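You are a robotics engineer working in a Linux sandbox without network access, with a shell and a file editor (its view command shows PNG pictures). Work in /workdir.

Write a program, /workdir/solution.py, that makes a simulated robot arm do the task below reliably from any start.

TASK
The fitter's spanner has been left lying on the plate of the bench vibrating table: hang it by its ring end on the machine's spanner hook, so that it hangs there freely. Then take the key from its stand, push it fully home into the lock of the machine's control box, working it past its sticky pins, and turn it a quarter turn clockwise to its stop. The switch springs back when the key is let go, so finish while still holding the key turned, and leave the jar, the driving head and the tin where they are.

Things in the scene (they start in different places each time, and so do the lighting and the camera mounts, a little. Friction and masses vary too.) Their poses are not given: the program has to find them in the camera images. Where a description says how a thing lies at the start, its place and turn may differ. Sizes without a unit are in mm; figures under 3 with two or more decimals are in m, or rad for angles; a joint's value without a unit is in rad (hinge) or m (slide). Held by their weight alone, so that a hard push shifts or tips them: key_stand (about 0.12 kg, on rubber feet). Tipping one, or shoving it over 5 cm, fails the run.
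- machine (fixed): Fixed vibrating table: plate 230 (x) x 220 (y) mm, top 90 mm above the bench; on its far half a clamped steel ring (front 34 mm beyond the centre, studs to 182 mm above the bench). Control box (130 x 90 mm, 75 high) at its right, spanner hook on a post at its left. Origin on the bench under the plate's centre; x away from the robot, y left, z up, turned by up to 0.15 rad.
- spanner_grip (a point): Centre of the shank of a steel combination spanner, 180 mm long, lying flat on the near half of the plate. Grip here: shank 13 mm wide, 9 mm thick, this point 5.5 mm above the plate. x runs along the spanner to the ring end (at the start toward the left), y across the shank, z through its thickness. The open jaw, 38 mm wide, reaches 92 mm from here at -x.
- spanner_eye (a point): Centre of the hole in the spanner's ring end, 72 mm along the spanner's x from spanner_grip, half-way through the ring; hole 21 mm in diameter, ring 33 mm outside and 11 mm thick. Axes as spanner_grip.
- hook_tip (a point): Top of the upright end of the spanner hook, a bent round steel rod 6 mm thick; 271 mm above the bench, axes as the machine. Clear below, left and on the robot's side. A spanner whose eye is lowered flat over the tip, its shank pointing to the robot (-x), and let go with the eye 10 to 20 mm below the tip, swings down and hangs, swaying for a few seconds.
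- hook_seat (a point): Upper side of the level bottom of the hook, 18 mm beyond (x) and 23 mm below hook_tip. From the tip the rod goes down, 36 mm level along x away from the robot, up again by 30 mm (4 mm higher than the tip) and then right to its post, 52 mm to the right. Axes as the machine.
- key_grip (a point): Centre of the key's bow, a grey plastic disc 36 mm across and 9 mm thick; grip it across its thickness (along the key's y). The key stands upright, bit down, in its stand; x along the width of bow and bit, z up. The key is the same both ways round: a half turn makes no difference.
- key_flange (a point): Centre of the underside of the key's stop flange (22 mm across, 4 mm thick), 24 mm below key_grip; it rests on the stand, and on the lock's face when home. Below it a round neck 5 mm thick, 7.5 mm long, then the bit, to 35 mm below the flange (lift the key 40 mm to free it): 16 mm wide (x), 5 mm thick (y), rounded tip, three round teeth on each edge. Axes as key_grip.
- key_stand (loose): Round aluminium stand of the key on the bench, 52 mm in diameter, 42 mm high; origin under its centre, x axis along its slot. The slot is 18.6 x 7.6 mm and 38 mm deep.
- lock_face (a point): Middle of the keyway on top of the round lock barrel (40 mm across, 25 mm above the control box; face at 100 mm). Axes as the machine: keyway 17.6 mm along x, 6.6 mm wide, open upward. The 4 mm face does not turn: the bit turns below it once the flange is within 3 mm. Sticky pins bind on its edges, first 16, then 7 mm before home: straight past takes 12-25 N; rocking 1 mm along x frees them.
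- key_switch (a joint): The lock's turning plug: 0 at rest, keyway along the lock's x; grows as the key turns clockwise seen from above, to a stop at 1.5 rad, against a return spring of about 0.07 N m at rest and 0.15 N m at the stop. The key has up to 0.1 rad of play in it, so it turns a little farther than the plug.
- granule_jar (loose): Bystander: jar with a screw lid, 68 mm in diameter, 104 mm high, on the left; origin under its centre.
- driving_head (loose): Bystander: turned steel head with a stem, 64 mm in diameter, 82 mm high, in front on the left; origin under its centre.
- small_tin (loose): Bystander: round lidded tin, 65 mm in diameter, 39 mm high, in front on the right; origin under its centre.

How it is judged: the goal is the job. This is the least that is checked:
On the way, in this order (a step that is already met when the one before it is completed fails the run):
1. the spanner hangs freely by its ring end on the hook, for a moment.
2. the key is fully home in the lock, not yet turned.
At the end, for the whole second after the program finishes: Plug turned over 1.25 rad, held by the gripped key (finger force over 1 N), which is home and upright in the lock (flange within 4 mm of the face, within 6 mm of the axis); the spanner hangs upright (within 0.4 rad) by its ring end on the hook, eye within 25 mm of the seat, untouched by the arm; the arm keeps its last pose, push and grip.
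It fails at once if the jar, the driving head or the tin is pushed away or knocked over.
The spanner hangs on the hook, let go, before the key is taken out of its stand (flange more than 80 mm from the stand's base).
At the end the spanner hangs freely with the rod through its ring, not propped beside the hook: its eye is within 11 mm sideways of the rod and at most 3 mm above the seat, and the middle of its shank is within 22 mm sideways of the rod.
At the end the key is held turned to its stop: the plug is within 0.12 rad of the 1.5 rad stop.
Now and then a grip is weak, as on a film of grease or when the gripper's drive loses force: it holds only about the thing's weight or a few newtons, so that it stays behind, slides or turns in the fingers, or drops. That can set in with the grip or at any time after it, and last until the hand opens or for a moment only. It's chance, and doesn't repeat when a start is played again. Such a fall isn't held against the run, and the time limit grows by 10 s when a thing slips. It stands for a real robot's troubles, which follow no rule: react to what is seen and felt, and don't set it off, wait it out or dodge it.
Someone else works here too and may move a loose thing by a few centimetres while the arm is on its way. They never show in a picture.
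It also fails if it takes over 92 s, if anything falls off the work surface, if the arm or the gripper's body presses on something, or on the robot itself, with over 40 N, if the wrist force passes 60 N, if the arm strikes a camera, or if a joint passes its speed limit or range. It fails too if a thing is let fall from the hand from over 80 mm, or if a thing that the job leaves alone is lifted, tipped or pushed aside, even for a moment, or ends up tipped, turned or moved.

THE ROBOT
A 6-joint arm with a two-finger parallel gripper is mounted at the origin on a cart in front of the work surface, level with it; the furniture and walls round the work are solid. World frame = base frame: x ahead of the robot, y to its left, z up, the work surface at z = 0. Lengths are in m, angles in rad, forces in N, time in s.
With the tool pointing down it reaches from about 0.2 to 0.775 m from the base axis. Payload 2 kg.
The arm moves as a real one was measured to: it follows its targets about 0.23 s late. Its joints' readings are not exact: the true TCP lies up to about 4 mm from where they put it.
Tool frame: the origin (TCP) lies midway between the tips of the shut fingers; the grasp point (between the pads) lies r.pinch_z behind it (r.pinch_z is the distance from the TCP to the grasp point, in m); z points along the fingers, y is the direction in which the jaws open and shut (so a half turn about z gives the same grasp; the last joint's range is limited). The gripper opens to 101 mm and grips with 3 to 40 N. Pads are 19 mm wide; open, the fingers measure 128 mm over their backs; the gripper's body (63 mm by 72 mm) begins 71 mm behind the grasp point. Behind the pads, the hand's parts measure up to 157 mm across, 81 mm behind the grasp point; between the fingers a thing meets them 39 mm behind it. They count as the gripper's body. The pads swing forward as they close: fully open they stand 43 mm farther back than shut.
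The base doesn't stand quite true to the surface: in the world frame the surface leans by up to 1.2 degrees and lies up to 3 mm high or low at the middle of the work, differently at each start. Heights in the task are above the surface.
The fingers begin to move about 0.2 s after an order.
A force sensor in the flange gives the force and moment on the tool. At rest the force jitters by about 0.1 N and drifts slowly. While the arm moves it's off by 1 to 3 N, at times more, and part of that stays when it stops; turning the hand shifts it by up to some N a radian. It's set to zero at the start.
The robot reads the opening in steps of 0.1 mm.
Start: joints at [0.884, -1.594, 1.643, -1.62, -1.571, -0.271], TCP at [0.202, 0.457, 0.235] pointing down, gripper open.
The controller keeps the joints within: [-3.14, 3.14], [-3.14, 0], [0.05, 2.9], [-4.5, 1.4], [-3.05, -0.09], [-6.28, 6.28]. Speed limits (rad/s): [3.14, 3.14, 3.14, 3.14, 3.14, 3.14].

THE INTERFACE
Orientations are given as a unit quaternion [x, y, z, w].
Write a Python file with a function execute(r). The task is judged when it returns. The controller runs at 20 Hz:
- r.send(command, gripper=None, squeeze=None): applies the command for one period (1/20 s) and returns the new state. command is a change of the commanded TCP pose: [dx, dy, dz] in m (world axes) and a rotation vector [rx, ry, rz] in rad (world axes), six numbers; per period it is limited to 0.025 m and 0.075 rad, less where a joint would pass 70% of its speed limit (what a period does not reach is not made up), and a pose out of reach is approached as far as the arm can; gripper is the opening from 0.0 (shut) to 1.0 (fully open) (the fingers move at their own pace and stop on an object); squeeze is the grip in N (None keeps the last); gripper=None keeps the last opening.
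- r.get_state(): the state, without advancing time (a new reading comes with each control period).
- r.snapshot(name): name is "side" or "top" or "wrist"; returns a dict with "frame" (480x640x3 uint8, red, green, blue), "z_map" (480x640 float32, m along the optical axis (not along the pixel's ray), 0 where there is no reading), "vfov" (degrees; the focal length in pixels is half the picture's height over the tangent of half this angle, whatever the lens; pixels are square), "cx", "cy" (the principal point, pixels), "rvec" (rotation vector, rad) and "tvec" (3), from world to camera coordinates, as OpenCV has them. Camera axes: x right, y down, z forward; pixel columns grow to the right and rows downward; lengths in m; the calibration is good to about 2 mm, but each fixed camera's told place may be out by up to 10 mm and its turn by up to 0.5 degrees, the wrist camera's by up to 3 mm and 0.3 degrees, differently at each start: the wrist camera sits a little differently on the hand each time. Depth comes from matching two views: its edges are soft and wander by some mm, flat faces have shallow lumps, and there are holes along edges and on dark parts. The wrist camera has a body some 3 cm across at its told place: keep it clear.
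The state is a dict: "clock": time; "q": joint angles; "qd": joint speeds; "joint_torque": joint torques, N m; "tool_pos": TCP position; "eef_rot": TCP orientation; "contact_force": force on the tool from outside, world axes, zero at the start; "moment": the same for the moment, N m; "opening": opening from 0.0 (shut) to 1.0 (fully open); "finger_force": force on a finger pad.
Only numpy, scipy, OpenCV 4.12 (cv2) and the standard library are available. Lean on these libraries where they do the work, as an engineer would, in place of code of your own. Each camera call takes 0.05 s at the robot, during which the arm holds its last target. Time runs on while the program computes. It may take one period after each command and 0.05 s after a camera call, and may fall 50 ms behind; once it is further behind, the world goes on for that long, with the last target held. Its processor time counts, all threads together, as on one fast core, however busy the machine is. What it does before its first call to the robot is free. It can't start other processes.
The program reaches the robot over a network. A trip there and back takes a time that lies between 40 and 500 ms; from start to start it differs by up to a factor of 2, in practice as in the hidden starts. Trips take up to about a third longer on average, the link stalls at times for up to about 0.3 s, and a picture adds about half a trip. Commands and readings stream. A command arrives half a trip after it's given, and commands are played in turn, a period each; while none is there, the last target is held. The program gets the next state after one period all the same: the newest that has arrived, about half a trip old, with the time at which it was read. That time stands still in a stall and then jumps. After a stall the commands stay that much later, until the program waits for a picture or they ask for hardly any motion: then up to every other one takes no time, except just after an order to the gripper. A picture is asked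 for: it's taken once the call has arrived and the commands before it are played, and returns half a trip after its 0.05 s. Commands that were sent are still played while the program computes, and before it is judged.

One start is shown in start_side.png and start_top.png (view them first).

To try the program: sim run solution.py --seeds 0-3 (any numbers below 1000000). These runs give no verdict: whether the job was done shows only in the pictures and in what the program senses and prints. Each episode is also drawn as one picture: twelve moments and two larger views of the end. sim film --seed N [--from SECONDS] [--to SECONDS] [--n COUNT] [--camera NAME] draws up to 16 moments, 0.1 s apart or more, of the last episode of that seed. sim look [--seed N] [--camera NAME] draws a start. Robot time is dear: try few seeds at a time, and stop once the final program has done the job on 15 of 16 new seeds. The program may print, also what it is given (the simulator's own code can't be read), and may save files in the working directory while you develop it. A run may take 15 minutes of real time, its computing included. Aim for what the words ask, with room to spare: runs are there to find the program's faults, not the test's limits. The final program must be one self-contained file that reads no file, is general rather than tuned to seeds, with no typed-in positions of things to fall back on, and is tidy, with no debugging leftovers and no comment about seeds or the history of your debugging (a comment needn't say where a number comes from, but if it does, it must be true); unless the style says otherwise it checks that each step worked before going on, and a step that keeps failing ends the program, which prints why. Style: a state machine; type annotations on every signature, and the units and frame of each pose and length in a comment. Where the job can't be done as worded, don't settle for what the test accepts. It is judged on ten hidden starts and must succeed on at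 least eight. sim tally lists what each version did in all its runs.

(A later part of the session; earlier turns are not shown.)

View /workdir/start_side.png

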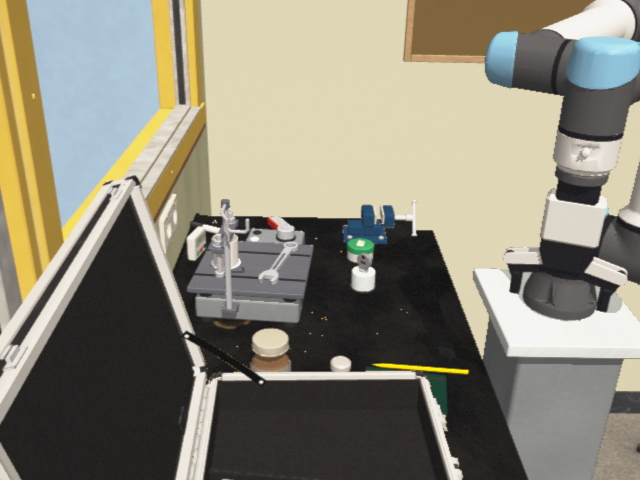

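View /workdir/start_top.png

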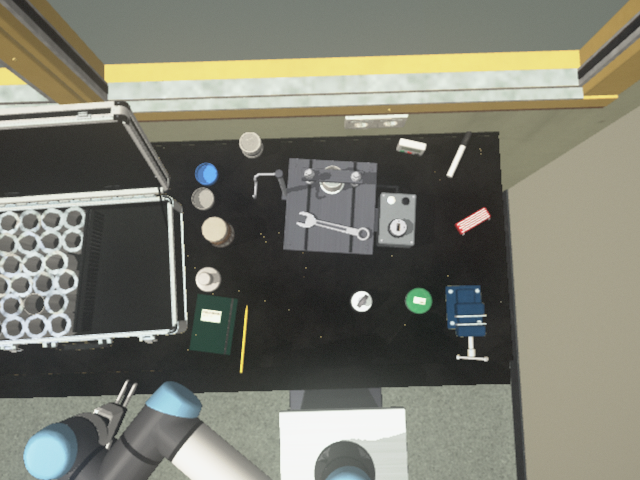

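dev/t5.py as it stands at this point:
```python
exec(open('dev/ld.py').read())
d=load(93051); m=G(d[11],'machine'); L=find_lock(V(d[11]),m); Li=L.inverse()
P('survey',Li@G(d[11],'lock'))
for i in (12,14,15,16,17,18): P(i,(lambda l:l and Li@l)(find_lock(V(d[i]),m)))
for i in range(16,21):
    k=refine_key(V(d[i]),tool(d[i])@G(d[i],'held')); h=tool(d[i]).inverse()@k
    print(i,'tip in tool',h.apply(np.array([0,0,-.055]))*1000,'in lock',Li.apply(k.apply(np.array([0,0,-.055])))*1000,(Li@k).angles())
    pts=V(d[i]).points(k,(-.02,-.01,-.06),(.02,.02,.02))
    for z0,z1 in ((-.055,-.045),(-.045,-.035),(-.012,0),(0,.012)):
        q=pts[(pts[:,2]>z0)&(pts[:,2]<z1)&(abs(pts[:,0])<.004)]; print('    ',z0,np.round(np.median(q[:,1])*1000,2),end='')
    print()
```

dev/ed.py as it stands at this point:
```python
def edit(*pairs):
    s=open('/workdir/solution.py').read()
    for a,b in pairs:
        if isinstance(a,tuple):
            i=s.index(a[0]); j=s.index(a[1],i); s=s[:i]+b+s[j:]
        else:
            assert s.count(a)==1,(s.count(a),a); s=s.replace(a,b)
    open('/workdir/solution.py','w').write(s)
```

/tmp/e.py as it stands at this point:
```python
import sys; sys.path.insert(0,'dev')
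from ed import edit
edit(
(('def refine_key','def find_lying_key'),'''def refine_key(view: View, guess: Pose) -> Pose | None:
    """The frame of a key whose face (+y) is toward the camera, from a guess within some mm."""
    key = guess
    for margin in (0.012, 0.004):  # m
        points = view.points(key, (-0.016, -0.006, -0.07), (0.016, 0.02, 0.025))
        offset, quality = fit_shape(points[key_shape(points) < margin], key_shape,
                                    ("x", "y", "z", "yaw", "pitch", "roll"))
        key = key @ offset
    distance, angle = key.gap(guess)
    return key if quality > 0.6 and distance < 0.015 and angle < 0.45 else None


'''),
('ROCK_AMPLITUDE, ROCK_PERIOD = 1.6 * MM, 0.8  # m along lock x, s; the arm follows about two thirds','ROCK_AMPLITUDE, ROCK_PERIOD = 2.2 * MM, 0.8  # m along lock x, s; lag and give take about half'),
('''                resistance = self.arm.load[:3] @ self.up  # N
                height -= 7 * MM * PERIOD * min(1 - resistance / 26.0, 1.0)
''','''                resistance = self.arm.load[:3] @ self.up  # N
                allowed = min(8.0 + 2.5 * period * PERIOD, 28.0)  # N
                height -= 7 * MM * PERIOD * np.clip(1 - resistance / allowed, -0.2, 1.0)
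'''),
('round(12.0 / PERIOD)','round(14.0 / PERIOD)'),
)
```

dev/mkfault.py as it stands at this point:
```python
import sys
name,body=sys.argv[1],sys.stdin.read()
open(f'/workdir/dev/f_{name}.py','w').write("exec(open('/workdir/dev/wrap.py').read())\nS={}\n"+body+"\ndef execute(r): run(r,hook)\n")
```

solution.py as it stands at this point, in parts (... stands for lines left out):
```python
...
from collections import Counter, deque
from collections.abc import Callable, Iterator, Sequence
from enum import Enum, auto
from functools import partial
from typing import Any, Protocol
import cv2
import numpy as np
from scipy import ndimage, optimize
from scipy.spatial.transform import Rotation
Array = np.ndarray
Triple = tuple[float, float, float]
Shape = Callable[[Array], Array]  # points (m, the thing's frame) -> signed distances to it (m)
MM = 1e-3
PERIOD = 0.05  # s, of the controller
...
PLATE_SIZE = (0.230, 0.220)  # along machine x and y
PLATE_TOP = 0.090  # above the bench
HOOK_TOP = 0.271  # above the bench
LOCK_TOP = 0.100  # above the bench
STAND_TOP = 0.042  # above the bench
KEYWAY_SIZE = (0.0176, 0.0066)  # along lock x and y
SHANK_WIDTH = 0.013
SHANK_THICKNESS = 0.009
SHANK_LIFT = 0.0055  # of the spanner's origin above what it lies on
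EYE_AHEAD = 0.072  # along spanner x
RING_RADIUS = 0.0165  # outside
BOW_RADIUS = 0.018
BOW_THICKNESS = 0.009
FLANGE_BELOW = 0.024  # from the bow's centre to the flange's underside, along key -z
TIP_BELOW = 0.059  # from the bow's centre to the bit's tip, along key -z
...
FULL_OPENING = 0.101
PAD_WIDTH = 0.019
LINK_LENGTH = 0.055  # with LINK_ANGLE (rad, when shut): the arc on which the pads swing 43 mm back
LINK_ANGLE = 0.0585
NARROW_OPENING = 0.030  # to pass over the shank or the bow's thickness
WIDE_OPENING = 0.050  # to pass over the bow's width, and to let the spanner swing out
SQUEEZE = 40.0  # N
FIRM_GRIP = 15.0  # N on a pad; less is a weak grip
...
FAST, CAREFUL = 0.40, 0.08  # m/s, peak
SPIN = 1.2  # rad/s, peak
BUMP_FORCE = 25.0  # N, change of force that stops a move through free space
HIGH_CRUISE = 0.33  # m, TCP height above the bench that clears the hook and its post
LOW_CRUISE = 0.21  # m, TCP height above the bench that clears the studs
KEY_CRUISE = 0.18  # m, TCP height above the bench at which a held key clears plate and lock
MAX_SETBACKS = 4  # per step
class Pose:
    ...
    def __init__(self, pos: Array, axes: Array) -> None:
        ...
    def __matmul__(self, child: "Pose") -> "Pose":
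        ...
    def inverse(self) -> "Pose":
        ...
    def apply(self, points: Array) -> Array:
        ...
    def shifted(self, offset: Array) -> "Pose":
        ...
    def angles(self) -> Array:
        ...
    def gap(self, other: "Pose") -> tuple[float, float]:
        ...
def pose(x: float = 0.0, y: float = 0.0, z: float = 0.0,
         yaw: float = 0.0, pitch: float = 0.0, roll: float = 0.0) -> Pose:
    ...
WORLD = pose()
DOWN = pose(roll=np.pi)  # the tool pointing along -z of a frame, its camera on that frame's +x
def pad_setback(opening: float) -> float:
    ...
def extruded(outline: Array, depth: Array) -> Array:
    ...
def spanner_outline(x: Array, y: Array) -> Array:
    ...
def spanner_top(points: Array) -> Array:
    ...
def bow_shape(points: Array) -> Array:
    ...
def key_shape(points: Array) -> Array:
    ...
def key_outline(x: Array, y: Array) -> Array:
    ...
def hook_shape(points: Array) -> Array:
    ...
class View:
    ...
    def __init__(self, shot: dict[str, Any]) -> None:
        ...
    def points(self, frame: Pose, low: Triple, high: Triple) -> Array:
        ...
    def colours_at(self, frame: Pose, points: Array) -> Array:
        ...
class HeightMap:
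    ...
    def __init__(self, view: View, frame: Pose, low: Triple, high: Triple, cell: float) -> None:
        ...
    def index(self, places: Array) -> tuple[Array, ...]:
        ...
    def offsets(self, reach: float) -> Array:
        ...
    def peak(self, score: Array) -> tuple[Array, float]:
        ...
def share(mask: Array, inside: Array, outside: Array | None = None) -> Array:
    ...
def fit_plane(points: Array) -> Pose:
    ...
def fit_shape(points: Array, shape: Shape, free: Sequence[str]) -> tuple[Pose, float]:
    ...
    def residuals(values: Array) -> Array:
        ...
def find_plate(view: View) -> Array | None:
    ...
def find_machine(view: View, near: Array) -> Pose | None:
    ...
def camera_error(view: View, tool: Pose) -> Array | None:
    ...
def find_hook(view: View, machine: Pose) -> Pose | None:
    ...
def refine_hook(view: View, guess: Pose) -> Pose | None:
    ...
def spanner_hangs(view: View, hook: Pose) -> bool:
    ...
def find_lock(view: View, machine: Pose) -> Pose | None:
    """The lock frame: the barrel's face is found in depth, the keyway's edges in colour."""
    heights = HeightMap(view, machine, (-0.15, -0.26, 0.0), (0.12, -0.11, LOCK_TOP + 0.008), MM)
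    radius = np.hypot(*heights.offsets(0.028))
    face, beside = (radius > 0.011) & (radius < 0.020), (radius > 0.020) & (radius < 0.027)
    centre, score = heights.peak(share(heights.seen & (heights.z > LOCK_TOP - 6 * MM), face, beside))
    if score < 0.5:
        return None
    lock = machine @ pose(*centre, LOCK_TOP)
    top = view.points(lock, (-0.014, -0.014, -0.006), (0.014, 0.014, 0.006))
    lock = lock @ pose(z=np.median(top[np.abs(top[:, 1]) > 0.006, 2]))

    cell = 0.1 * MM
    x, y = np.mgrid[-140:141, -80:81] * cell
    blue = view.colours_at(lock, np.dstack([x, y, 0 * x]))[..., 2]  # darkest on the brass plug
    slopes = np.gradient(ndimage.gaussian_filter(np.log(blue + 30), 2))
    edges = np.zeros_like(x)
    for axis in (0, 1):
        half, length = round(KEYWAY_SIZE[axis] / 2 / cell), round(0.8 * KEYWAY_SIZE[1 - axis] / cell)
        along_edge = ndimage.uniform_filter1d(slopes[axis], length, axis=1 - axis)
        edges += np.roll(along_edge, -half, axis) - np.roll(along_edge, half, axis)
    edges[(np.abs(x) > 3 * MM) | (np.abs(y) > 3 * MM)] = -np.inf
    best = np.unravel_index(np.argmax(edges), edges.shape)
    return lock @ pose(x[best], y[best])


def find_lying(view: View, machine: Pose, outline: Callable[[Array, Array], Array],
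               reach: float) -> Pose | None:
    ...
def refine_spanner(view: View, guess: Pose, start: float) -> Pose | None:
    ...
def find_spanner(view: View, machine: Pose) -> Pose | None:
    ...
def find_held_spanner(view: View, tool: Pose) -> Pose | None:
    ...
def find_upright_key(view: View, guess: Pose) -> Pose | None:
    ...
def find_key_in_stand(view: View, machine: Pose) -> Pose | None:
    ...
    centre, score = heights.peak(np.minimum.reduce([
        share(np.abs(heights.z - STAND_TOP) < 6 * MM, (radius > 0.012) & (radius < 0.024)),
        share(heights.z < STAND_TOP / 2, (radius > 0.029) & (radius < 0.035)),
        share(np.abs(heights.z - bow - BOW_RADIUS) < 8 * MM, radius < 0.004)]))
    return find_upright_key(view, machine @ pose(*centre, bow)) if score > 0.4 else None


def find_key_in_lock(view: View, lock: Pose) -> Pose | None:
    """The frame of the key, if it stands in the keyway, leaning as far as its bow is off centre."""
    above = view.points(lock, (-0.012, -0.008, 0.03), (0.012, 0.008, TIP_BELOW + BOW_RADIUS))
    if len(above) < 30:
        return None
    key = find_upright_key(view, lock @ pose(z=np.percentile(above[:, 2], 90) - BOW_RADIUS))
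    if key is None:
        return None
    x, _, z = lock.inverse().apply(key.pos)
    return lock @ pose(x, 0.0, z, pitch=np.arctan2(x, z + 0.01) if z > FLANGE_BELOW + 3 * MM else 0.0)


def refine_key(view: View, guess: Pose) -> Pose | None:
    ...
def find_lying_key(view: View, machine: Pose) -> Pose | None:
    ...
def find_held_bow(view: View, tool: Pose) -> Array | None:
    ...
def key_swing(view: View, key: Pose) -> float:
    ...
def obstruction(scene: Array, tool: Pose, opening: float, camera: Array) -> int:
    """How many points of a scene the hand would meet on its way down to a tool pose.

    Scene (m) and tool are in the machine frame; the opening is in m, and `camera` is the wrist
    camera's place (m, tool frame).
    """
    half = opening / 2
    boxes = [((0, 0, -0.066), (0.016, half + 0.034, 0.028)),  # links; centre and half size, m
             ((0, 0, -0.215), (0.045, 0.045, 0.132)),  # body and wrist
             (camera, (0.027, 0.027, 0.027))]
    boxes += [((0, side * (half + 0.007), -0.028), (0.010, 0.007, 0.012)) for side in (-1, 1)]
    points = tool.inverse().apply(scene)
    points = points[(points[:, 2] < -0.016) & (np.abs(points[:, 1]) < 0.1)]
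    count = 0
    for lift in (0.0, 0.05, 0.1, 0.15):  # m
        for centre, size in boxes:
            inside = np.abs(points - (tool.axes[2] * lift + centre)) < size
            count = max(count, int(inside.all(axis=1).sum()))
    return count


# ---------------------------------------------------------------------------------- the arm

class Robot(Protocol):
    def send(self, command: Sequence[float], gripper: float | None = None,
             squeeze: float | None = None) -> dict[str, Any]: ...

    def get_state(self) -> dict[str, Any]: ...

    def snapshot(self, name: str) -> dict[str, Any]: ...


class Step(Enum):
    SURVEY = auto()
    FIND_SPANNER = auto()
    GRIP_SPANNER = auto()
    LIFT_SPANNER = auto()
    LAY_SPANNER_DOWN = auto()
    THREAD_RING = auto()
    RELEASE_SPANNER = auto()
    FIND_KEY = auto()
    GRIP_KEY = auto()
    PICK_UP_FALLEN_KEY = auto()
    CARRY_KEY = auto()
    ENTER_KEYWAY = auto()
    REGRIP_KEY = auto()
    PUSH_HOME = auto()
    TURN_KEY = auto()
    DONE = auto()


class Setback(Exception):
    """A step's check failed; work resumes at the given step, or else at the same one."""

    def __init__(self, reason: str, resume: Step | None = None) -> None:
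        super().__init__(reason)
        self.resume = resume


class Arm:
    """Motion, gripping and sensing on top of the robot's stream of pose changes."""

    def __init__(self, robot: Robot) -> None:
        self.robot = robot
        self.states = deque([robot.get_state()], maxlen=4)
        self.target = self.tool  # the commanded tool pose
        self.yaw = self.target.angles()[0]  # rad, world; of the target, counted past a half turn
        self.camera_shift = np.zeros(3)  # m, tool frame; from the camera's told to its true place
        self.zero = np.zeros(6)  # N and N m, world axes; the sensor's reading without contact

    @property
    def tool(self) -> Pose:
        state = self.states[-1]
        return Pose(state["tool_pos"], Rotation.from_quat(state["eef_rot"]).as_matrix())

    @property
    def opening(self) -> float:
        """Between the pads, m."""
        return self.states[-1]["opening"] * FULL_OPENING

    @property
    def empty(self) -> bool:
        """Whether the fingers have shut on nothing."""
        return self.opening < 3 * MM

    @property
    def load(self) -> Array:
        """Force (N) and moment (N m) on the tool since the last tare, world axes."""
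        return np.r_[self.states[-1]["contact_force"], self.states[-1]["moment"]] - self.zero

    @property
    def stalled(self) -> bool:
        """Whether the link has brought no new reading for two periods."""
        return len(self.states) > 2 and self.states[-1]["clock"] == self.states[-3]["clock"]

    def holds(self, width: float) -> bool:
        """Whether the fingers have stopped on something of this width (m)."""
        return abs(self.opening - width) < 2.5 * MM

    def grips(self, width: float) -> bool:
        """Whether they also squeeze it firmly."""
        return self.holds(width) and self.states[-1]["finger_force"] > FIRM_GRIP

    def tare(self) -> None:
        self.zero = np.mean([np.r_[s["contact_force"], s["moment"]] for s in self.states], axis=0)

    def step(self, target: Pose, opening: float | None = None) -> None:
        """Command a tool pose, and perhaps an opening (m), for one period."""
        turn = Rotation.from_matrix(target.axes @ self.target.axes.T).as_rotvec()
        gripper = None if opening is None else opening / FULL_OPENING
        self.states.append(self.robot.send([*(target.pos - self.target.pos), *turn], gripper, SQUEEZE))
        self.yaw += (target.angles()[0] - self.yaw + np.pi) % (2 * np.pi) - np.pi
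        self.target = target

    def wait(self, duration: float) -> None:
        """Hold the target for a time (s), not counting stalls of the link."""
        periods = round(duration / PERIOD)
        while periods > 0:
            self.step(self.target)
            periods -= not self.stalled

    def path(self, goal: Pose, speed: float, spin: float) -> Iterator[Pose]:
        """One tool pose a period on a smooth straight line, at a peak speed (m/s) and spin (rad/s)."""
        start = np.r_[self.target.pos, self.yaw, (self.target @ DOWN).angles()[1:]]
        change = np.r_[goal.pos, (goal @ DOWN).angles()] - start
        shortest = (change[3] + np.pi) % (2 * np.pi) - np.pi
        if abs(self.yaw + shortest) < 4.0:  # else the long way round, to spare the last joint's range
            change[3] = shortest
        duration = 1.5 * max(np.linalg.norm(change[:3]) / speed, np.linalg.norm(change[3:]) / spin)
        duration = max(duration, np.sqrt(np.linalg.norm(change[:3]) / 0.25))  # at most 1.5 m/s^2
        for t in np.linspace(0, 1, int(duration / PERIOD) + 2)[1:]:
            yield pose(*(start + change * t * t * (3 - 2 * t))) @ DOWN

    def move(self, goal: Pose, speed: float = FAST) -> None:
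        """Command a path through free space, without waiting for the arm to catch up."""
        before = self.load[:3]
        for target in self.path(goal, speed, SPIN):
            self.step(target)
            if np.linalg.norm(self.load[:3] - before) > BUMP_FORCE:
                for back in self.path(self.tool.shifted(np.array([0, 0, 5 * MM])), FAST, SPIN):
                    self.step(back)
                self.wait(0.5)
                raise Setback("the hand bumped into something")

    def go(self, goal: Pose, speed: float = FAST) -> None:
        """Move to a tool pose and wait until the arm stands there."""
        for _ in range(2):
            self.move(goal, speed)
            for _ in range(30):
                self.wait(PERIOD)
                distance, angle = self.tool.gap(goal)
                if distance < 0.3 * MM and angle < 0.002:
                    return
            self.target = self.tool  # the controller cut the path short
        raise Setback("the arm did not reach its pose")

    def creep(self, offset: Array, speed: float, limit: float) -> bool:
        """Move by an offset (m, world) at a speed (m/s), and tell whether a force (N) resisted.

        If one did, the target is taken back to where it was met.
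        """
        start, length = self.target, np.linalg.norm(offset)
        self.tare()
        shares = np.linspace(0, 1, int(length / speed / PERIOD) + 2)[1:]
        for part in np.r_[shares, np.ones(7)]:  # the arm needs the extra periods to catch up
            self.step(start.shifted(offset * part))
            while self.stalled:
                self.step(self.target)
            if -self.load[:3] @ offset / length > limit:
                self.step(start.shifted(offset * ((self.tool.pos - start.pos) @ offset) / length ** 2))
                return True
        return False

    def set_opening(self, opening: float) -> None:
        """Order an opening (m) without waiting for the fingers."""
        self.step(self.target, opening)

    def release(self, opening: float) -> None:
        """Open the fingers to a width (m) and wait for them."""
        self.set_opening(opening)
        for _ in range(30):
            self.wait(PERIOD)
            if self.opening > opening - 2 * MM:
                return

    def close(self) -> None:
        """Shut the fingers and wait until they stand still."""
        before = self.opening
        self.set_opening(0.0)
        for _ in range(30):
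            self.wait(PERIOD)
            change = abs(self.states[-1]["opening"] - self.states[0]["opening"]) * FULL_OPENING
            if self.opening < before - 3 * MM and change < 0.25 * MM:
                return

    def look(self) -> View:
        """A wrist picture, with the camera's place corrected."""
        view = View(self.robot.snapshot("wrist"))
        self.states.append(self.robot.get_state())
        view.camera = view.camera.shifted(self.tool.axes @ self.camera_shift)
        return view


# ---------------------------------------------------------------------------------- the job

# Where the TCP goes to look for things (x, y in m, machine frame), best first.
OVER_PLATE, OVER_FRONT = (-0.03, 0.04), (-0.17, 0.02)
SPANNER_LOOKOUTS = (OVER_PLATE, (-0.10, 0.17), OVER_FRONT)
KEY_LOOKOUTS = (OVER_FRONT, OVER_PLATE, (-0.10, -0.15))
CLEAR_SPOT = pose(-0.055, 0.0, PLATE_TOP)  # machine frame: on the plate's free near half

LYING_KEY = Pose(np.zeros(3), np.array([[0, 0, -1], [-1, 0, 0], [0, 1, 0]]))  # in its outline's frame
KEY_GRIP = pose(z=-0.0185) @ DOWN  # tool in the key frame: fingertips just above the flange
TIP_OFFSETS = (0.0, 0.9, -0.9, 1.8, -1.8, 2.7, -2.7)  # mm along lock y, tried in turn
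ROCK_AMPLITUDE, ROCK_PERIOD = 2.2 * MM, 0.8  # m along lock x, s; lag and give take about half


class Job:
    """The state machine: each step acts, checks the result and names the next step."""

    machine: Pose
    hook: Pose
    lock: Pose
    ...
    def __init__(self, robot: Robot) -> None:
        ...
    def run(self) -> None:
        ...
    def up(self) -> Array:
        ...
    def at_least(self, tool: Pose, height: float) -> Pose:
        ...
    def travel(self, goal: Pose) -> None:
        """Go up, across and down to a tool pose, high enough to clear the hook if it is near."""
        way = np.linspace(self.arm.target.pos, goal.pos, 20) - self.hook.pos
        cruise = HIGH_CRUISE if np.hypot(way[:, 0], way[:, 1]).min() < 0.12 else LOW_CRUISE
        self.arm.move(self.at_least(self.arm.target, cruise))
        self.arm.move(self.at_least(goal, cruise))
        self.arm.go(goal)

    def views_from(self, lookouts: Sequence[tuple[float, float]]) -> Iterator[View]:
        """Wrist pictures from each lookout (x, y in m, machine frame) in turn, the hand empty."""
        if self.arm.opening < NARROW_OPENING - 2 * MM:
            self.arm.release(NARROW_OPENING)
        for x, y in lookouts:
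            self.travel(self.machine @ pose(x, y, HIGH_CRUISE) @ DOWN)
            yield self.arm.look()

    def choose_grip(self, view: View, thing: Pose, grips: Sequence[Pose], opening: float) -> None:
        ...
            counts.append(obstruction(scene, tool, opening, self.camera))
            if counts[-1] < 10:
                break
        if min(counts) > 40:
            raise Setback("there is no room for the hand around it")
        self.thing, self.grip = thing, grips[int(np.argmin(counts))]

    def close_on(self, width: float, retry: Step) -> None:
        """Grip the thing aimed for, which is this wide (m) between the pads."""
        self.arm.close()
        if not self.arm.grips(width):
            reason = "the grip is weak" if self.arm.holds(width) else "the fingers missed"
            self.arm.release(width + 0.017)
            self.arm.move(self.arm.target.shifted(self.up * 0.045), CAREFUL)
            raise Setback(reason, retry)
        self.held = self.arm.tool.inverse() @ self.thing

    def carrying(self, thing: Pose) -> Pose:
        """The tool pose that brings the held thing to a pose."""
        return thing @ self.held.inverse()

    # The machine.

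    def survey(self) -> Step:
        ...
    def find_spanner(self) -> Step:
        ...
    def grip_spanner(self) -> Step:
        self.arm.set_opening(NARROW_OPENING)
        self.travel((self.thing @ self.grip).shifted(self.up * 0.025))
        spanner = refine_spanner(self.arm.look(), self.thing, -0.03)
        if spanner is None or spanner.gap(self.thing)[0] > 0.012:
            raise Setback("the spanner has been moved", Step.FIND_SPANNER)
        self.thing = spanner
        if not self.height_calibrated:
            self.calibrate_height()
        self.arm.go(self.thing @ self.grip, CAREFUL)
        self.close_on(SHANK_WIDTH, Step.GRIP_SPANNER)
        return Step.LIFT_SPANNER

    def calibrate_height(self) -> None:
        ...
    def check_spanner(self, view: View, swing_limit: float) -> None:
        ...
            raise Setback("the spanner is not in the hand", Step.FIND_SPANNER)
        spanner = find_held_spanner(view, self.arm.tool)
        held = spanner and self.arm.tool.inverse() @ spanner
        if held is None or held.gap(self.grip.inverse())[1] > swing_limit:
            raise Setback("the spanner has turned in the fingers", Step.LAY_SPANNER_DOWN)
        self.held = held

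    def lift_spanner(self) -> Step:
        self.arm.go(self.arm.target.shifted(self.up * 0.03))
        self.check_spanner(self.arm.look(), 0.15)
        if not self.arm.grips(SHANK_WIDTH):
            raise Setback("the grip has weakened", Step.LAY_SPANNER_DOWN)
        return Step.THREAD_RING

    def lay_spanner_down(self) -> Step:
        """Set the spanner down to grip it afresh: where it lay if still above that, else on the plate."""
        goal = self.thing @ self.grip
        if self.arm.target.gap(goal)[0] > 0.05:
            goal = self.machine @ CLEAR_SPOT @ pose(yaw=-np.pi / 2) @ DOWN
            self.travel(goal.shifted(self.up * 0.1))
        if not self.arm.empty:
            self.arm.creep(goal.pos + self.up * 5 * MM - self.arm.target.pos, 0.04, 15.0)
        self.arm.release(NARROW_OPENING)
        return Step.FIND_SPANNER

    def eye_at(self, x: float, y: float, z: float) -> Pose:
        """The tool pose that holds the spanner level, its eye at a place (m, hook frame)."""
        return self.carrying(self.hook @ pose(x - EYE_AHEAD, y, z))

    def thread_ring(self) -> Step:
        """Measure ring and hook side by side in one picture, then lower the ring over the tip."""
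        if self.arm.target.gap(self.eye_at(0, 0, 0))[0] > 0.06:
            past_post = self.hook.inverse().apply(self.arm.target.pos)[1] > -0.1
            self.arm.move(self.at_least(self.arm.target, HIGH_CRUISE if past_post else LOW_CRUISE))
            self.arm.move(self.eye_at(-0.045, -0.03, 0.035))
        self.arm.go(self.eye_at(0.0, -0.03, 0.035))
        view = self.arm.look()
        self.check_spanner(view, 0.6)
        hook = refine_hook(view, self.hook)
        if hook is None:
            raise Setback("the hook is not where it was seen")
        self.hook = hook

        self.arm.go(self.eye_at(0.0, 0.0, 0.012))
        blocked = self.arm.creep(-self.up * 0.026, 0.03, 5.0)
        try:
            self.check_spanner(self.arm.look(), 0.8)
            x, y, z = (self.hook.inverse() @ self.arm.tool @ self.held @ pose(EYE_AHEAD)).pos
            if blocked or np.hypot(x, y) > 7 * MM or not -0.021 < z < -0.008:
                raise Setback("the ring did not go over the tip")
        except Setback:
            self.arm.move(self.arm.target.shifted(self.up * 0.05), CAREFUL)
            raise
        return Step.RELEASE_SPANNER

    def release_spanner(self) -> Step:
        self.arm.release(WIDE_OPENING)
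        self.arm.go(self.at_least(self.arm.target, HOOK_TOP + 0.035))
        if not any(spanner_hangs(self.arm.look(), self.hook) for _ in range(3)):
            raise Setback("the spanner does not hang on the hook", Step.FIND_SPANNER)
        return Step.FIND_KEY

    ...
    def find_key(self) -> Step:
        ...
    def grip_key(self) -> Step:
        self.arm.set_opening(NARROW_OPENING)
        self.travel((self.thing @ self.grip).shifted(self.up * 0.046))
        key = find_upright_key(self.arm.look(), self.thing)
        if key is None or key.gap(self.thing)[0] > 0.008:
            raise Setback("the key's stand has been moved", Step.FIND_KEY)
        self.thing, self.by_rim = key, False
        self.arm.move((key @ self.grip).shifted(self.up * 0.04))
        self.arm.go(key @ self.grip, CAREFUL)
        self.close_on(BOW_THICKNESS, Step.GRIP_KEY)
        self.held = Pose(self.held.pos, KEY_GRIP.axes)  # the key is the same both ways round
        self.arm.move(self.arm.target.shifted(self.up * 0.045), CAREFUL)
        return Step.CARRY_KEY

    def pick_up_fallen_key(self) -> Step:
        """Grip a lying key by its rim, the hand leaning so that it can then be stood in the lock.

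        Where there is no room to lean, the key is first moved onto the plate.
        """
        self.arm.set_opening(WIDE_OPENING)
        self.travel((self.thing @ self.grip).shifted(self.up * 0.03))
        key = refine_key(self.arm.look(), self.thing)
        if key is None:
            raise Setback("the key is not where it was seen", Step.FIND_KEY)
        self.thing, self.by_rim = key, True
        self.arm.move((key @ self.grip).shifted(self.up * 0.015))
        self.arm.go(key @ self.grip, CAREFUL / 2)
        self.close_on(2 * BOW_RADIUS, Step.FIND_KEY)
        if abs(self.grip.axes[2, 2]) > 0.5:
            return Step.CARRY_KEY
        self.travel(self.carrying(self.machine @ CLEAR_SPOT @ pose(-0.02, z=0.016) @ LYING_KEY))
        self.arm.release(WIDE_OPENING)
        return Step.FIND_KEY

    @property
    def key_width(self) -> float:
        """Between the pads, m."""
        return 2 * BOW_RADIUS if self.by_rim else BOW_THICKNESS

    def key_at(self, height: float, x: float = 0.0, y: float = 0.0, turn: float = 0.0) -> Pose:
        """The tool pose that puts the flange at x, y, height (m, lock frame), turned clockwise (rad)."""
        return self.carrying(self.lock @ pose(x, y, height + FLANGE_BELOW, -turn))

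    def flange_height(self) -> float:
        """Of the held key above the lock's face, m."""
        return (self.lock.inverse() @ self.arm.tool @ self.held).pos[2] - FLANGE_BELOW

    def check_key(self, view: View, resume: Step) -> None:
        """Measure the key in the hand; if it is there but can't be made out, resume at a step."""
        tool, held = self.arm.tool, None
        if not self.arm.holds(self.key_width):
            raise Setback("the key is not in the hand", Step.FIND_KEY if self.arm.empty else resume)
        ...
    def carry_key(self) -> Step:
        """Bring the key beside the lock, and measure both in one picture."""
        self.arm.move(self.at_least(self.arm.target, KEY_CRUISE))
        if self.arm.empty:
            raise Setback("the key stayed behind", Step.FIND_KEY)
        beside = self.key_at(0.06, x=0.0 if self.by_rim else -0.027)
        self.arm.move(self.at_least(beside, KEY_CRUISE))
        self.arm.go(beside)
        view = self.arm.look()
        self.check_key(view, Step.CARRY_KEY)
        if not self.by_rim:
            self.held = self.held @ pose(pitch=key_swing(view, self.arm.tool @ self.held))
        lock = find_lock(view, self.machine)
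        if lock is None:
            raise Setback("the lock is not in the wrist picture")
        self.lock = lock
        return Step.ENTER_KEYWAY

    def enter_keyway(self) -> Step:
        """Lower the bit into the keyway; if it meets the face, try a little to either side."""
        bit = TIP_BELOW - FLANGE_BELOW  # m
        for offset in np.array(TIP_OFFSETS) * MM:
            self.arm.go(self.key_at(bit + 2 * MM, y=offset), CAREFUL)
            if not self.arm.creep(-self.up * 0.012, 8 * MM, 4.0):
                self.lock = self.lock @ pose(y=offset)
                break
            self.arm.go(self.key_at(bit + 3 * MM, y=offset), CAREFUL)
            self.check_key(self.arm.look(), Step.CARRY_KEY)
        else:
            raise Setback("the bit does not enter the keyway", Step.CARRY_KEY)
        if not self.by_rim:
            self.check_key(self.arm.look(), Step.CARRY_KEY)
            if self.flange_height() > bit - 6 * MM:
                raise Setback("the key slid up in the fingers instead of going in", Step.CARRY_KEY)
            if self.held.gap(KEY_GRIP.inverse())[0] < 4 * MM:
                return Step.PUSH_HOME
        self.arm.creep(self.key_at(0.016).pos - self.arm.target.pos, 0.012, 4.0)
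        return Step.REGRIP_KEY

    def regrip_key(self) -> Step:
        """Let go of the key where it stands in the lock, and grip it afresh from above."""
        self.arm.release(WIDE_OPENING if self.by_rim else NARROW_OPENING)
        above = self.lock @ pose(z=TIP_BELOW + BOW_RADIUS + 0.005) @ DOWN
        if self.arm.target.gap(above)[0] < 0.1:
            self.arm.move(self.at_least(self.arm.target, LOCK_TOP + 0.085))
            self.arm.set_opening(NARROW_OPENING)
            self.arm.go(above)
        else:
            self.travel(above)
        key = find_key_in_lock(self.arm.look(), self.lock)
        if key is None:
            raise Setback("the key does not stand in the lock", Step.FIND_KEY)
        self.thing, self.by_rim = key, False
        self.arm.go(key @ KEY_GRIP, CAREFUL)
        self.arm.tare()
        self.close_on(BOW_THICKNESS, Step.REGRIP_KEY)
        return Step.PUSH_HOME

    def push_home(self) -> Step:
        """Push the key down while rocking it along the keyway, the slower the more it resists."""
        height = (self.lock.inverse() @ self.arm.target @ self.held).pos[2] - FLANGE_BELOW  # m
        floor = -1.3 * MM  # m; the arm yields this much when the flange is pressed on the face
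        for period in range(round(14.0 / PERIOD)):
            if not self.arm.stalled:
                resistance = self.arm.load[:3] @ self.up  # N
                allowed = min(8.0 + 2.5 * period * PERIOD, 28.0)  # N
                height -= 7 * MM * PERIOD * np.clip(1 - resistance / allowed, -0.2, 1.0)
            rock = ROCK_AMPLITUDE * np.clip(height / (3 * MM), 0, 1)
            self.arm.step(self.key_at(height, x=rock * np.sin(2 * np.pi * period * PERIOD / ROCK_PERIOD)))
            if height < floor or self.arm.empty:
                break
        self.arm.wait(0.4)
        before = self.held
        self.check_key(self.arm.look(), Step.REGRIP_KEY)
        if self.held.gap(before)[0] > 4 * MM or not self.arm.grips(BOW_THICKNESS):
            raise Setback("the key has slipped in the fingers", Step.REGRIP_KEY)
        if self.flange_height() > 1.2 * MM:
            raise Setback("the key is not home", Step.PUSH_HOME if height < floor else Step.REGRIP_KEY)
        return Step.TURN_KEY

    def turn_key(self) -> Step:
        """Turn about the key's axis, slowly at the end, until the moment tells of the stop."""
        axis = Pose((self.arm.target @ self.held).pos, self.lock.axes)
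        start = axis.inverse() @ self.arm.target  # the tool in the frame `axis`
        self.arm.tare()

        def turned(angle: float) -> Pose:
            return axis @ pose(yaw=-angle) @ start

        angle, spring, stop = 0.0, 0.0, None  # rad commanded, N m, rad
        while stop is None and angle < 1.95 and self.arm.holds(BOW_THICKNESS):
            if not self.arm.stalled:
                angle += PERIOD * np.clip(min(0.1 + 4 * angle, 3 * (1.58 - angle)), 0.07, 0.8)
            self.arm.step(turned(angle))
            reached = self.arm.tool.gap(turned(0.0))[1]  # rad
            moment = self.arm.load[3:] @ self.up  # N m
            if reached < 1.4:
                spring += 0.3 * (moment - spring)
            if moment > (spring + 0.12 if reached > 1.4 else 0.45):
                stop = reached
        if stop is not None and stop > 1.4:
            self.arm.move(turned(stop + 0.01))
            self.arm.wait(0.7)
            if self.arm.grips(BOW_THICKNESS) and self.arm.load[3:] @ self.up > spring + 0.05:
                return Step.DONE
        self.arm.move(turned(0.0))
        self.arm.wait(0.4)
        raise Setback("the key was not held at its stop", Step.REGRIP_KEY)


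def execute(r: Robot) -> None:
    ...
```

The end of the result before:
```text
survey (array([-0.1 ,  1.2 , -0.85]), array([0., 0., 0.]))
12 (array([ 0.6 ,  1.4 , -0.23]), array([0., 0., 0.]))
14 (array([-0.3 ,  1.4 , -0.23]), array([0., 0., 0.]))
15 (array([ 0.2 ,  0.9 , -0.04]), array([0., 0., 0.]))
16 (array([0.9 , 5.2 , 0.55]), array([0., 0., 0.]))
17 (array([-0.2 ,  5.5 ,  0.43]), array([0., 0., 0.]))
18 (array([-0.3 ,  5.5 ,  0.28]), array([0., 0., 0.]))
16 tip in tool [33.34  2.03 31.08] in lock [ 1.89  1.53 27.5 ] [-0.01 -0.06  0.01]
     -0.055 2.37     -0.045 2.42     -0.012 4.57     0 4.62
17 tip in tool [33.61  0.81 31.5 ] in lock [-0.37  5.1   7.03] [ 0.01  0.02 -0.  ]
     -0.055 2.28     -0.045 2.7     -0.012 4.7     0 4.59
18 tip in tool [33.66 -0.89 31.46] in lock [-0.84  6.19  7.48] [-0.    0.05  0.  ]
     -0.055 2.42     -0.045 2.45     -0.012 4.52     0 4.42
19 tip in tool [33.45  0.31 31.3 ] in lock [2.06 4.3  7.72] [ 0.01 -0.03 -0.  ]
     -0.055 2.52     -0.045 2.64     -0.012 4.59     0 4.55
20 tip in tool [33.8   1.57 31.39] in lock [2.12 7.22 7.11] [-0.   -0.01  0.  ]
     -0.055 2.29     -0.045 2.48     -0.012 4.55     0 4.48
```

```bash
cd /workdir; cat > dev/t5.py <<'E'
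exec(open('dev/ld.py').read())
d=load(93051); m=G(d[11],'machine'); ims=[]
for i in (11,14,15,16):
    v=V(d[i]); L=find_lock(v,m)
    x,y=np.mgrid[-240:240,-240:240]*1e-4
    a=v.colours_at(L,np.dstack([x,y,0*x]))[...,::-1].astype(np.uint8).copy()
    cv2.rectangle(a,(240-33,240-88),(240+33,240+88),(0,0,255)); cv2.circle(a,(240,240),200,(0,0,255))
    b=a*0; p=v.points(L,(-.024,-.024,-.005),(.024,.024,.005))
    for q in p: cv2.circle(b,(int(240+q[1]*1e4),int(240+q[0]*1e4)),2,cv2.applyColorMap(np.uint8([[np.clip(128+q[2]*5e4,0,255)]]),cv2.COLORMAP_TURBO)[0,0].tolist(),-1)
    cv2.rectangle(b,(240-33,240-88),(240+33,240+88),(0,0,255)); cv2.circle(b,(240,240),200,(0,0,255))
    ims.append(np.vstack([a,b]))
cv2.imwrite('m.png',np.hstack(ims))
E
python3 dev/t5.py
```

View /workdir/m.png

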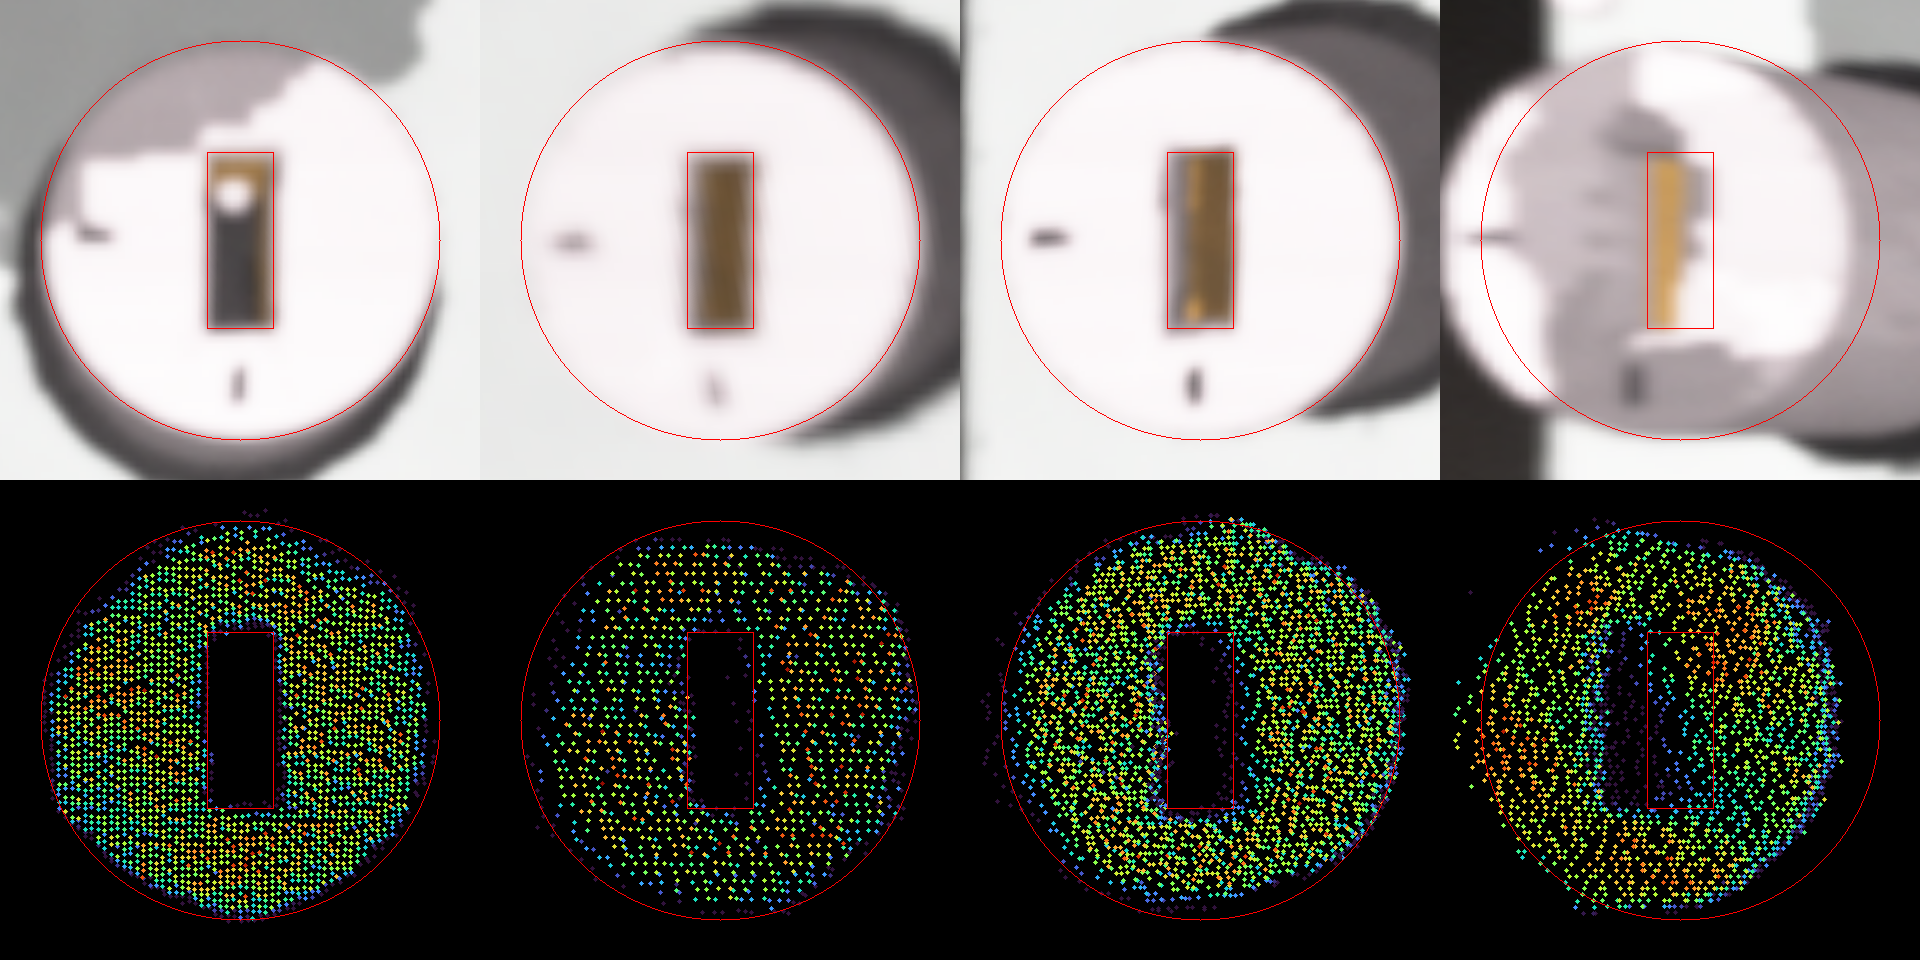

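```bash
cd /workdir; cat > /tmp/e.py <<'E'
import sys; sys.path.insert(0,'dev')
from ed import edit
edit(
('''        edges += np.roll(along_edge, -half, axis) - np.roll(along_edge, half, axis)
''','''        for side in (-1, 1):
            if side * camera[axis] > -0.5 * camera[2]:  # else the inner wall shows there instead
                edges += side * np.roll(along_edge, -side * half, axis)
'''),
('    edges = np.zeros_like(x)\n','    edges, camera = np.zeros_like(x), lock.inverse().apply(view.camera.pos)\n'),
('return abs(self.opening - width) < 2.5 * MM','return abs(self.opening - width) < 1.5 * MM + 0.1 * width'),
('distance < 0.3 * MM and','distance < 0.5 * MM and'),
('''    lock: Pose
    camera''','''    lock: Pose  # as seen with the hand upright
    keyway: Pose  # the lock frame as the hand, in its present attitude, has to aim for it
    camera'''),
(('''        way = np.linspace(self.arm.target.pos''','    def views_from'),'''        distance, angle = self.arm.target.gap(goal)
        if distance > 0.05 or angle > 0.3:
            way = np.linspace(self.arm.target.pos, goal.pos, 20) - self.hook.pos
            cruise = HIGH_CRUISE if np.hypot(way[:, 0], way[:, 1]).min() < 0.12 else LOW_CRUISE
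            self.arm.move(self.at_least(self.arm.target, cruise))
            self.arm.move(self.at_least(goal, cruise))
        self.arm.go(goal)

'''),
(('    def close_on','    def carrying'),'''    def close_on(self, width: float, lift: float, retry: Step) -> None:
        """Grip the thing aimed for across a width (m) and lift it a little (m), feeling the grip."""
        self.held = self.arm.target.inverse() @ self.thing
        clear = self.arm.target.shifted(self.up * 0.045)
        self.arm.close()
        reason = "the grip is weak" if self.arm.holds(width) else "the fingers missed"
        for target in self.arm.path(self.arm.target.shifted(self.up * lift), CAREFUL, SPIN):
            if not self.arm.grips(width):
                self.arm.release(width + 0.017)
                self.arm.move(clear, CAREFUL)
                raise Setback(reason, retry)
            self.arm.step(target)

'''),
('self.close_on(SHANK_WIDTH, Step.GRIP_SPANNER)','self.close_on(SHANK_WIDTH, 0.025, Step.GRIP_SPANNER)'),
('''    def lift_spanner(self) -> Step:
        self.arm.go(self.arm.target.shifted(self.up * 0.03))
''','''    def check_spanner_grip(self) -> Step:
        """Make sure of the grip while the spanner is still just above where it lay."""
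        self.arm.go(self.arm.target)
'''),
('    LIFT_SPANNER = auto()','    CHECK_SPANNER_GRIP = auto()'),
('return Step.LIFT_SPANNER','return Step.CHECK_SPANNER_GRIP'),
(('        if not self.arm.empty:\n            self.arm.creep(goal','    def eye_at'),'''        low = goal.pos + self.up * 0.013  # m, world; fingers that lose it still stop above it
        self.arm.creep(low - self.arm.target.pos, 0.04, 15.0)
        self.arm.release(NARROW_OPENING)
        return Step.FIND_SPANNER

'''),
('self.close_on(BOW_THICKNESS, Step.GRIP_KEY)','self.close_on(BOW_THICKNESS, 0.026, Step.GRIP_KEY)'),
('''        self.arm.move(self.arm.target.shifted(self.up * 0.045), CAREFUL)
        return Step.CARRY_KEY
''','''        return Step.CARRY_KEY
'''),
('self.close_on(2 * BOW_RADIUS, Step.FIND_KEY)','self.close_on(2 * BOW_RADIUS, 0.02, Step.FIND_KEY)'),
('''        self.arm.release(WIDE_OPENING)
        return Step.FIND_KEY

    @property''','''        self.arm.release(WIDE_OPENING)
        raise Setback("no room to lean the hand, so the key was moved onto the plate", Step.FIND_KEY)

    @property'''),
('''    def key_at(self, height: float, x: float = 0.0, y: float = 0.0, turn: float = 0.0) -> Pose:
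        """The tool pose that puts the flange at x, y, height (m, lock frame), turned clockwise (rad)."""
        return self.carrying(self.lock @ pose(x, y, height + FLANGE_BELOW, -turn))

    def flange_height(self) -> float:
        """Of the held key above the lock's face, m."""
        return (self.lock.inverse() @ self.arm.tool @ self.held).pos[2] - FLANGE_BELOW
''','''    def key_at(self, height: float, x: float = 0.0, y: float = 0.0) -> Pose:
        """The tool pose that holds the key upright, its flange at x, y, height (m, lock frame)."""
        return self.carrying(self.keyway @ pose(x, y, height + FLANGE_BELOW))

    def flange_height(self, tool: Pose) -> float:
        """Of the held key above the lock's face (m), at a tool pose."""
        return (self.keyway.inverse() @ tool @ self.held).pos[2] - FLANGE_BELOW
'''),
(('        beside = self.key_at(0.06','    def enter_keyway'),'''        self.keyway = self.lock
        beside = self.key_at(0.06, x=0.0 if self.by_rim else -0.027)
        self.arm.move(self.at_least(beside, KEY_CRUISE))
        self.arm.go(beside)
        view = self.arm.look()
        self.check_key(view, Step.CARRY_KEY)
        keyway = find_lock(view, self.machine)
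        if keyway is None:
            raise Setback("the lock is not in the wrist picture")
        self.keyway = keyway
        if not self.by_rim:
            self.held = self.held @ pose(pitch=key_swing(view, self.arm.tool @ self.held))
        return Step.ENTER_KEYWAY

'''),
('self.lock = self.lock @ pose(y=offset)','self.keyway = self.keyway @ pose(y=offset)'),
('''            self.check_key(self.arm.look(), Step.CARRY_KEY)
            if self.flange_height() > bit''','''            self.lock = self.keyway
            self.check_key(self.arm.look(), Step.CARRY_KEY)
            if self.flange_height(self.arm.tool) > bit'''),
('''        self.thing, self.by_rim = key, False
        self.arm.go(key @ KEY_GRIP, CAREFUL)
        self.arm.tare()
        self.close_on(BOW_THICKNESS, Step.REGRIP_KEY)''','''        self.thing, self.keyway, self.by_rim = key, self.lock, False
        self.arm.go(key @ KEY_GRIP, CAREFUL)
        self.arm.tare()
        self.close_on(BOW_THICKNESS, 0.0, Step.REGRIP_KEY)'''),
('height = (self.lock.inverse() @ self.arm.target @ self.held).pos[2] - FLANGE_BELOW  # m','height = self.flange_height(self.arm.target)  # m'),
('''        self.arm.wait(0.4)
        before = self.held
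''','''        self.arm.wait(0.5)
        seated = self.arm.load[:3] @ self.up > 4.0 or self.arm.creep(-self.up * 3 * MM, 3 * MM, 3.0)
        before = self.held
'''),
('        if self.flange_height() > 1.2 * MM:\n','        if not seated or self.flange_height(self.arm.tool) > 1.5 * MM:\n'),
)
E
python3 /tmp/e.py
cat > dev/t5.py <<'E'
exec(open('dev/ld.py').read())
d=load(93051); m=G(d[11],'machine'); L=find_lock(V(d[11]),m); Li=L.inverse()
P('survey',Li@G(d[11],'lock'))
for i in (2,12,14,15,16,17,18): P(i,(lambda l:l and Li@l)(find_lock(V(d[i]),m)))
E
python3 dev/t5.py
python3 dev/mkfault.py weakturn <<'E'
def hook(p,c,g,q):
    j=p.job
    if p.tag=='enter_keyway' and 'off' not in S:
        S['off']=1; j.keyway=j.keyway@NS['pose'](y=0.0016)
    if p.tag=='turn_key':
        S['n']=S.get('n',0)+1
        if S['n']==25: S['weak']=True
    if p.tag=='thread_ring':
        S['m']=S.get('m',0)+1
        if S['m']==15: S['weak']=True
    if g: S['weak']=False
    return c,g,(3.0 if S.get('weak') else q)
E
python3 dev/mkfault.py keydrop2 <<'E'
def hook(p,c,g,q):
    if p.tag=='carry_key':
        S['n']=S.get('n',0)+1
        if S['n']==27: g=0.2
        if S['n']==33: g=0.0
    return c,g,q
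E
sim run dev/f_weakturn.py --seeds 6;  sim run dev/f_keydrop2.py --seeds 7-8
```

```text
survey (array([-0.1 ,  1.2 , -0.85]), array([0., 0., 0.]))
2 (array([-0.1,  1.2, -4.1]), array([0., 0., 0.]))
12 (array([ 0.6 ,  1.4 , -0.23]), array([0., 0., 0.]))
14 (array([-0.3 ,  1.4 , -0.23]), array([0., 0., 0.]))
15 (array([ 0.2 ,  0.8 , -0.04]), array([0., 0., 0.]))
16 (array([0.8 , 1.7 , 0.55]), array([0., 0., 0.]))
17 (array([0.  , 2.9 , 0.43]), array([0., 0., 0.]))
18 (array([-0.1 ,  2.6 ,  0.28]), array([0., 0., 0.]))
seed 6: ran (74.82 s, 0.75 s of it while the program computed)
  peaks (forces smoothed over 0.04 s; joint_speed as a share of its limit): {'wrist_N': 15.93, 'joint_speed': 0.44}
  printed:
    13.1 s, GRIP_SPANNER: the grip is weak
    20.9 s, THREAD_RING: the spanner is not in the hand
    62.6 s, TURN_KEY: the key was not held at its stop
    Done: the spanner hangs on the hook and the key is held at its stop.
    survey@0 find_spanner@3 grip_spanner@4 grip_spanner@13 check_spanner_grip@16 thread_ring@17 find_spanner@21 grip_spanner@25 check_spanner_grip@31 thread_ring@31 release_spanner@37 find_key@39 grip_key@41 carry_key@46 enter_keyway@49 push_home@52 turn_key@58 regrip_key@63 push_home@67 turn_key@68
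    shift [-0.27 -1.37  1.61]
    log 85237
seed 6 drawn, picture: /workdir/pics/film_9_6.png
1 run
seed 7: ran (81.46 s, 1.52 s of it while the program computed)
  peaks (forces smoothed over 0.04 s; joint_speed as a share of its limit): {'wrist_N': 18.01, 'joint_speed': 0.67}
  printed:
    33.3 s, CARRY_KEY: the key is not in the hand
    48.1 s, PICK_UP_FALLEN_KEY: no room to lean the hand, so the key was moved onto the plate
    57.5 s, PICK_UP_FALLEN_KEY: the fingers missed
    68.0 s, PICK_UP_FALLEN_KEY: the fingers missed
    80.0 s, PICK_UP_FALLEN_KEY: the fingers missed
    Giving up: PICK_UP_FALLEN_KEY keeps failing.
    survey@0 find_spanner@4 grip_spanner@5 check_spanner_grip@13 thread_ring@14 release_spanner@21 find_key@23 grip_key@25 carry_key@31 find_key@33 pick_up_fallen_key@37 find_key@48 pick_up_fallen_key@51 find_key@57 pick_up_fallen_key@60 find_key@68 pick_up_fallen_key@72
    shift [-0.74  0.01  0.99]
    log 44804
seed 8: stopped at 92.01 s: out of time (92.01 s, 1.32 s of it while the program computed)
  peaks (forces smoothed over 0.04 s; joint_speed as a share of its limit): {'wrist_N': 22.39, 'joint_speed': 0.42}
  printed:
    31.3 s, CARRY_KEY: the key is not in the hand
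    42.3 s, PICK_UP_FALLEN_KEY: the fingers missed
    54.5 s, PICK_UP_FALLEN_KEY: the fingers missed
    survey@0 find_spanner@3 grip_spanner@5 check_spanner_grip@12 thread_ring@13 release_spanner@19 find_key@21 grip_key@24 carry_key@29 find_key@31 pick_up_fallen_key@34 find_key@42 pick_up_fallen_key@46 find_key@54 pick_up_fallen_key@58 carry_key@65 enter_keyway@71 regrip_key@75 push_home@81 turn_key@87
    shift [ 0.64  0.7  -0.2 ]
    log 25296
seed 7 drawn, picture: /workdir/pics/film_11_7.png
seed 8 drawn, picture: /workdir/pics/film_11_8.png
2 run
```

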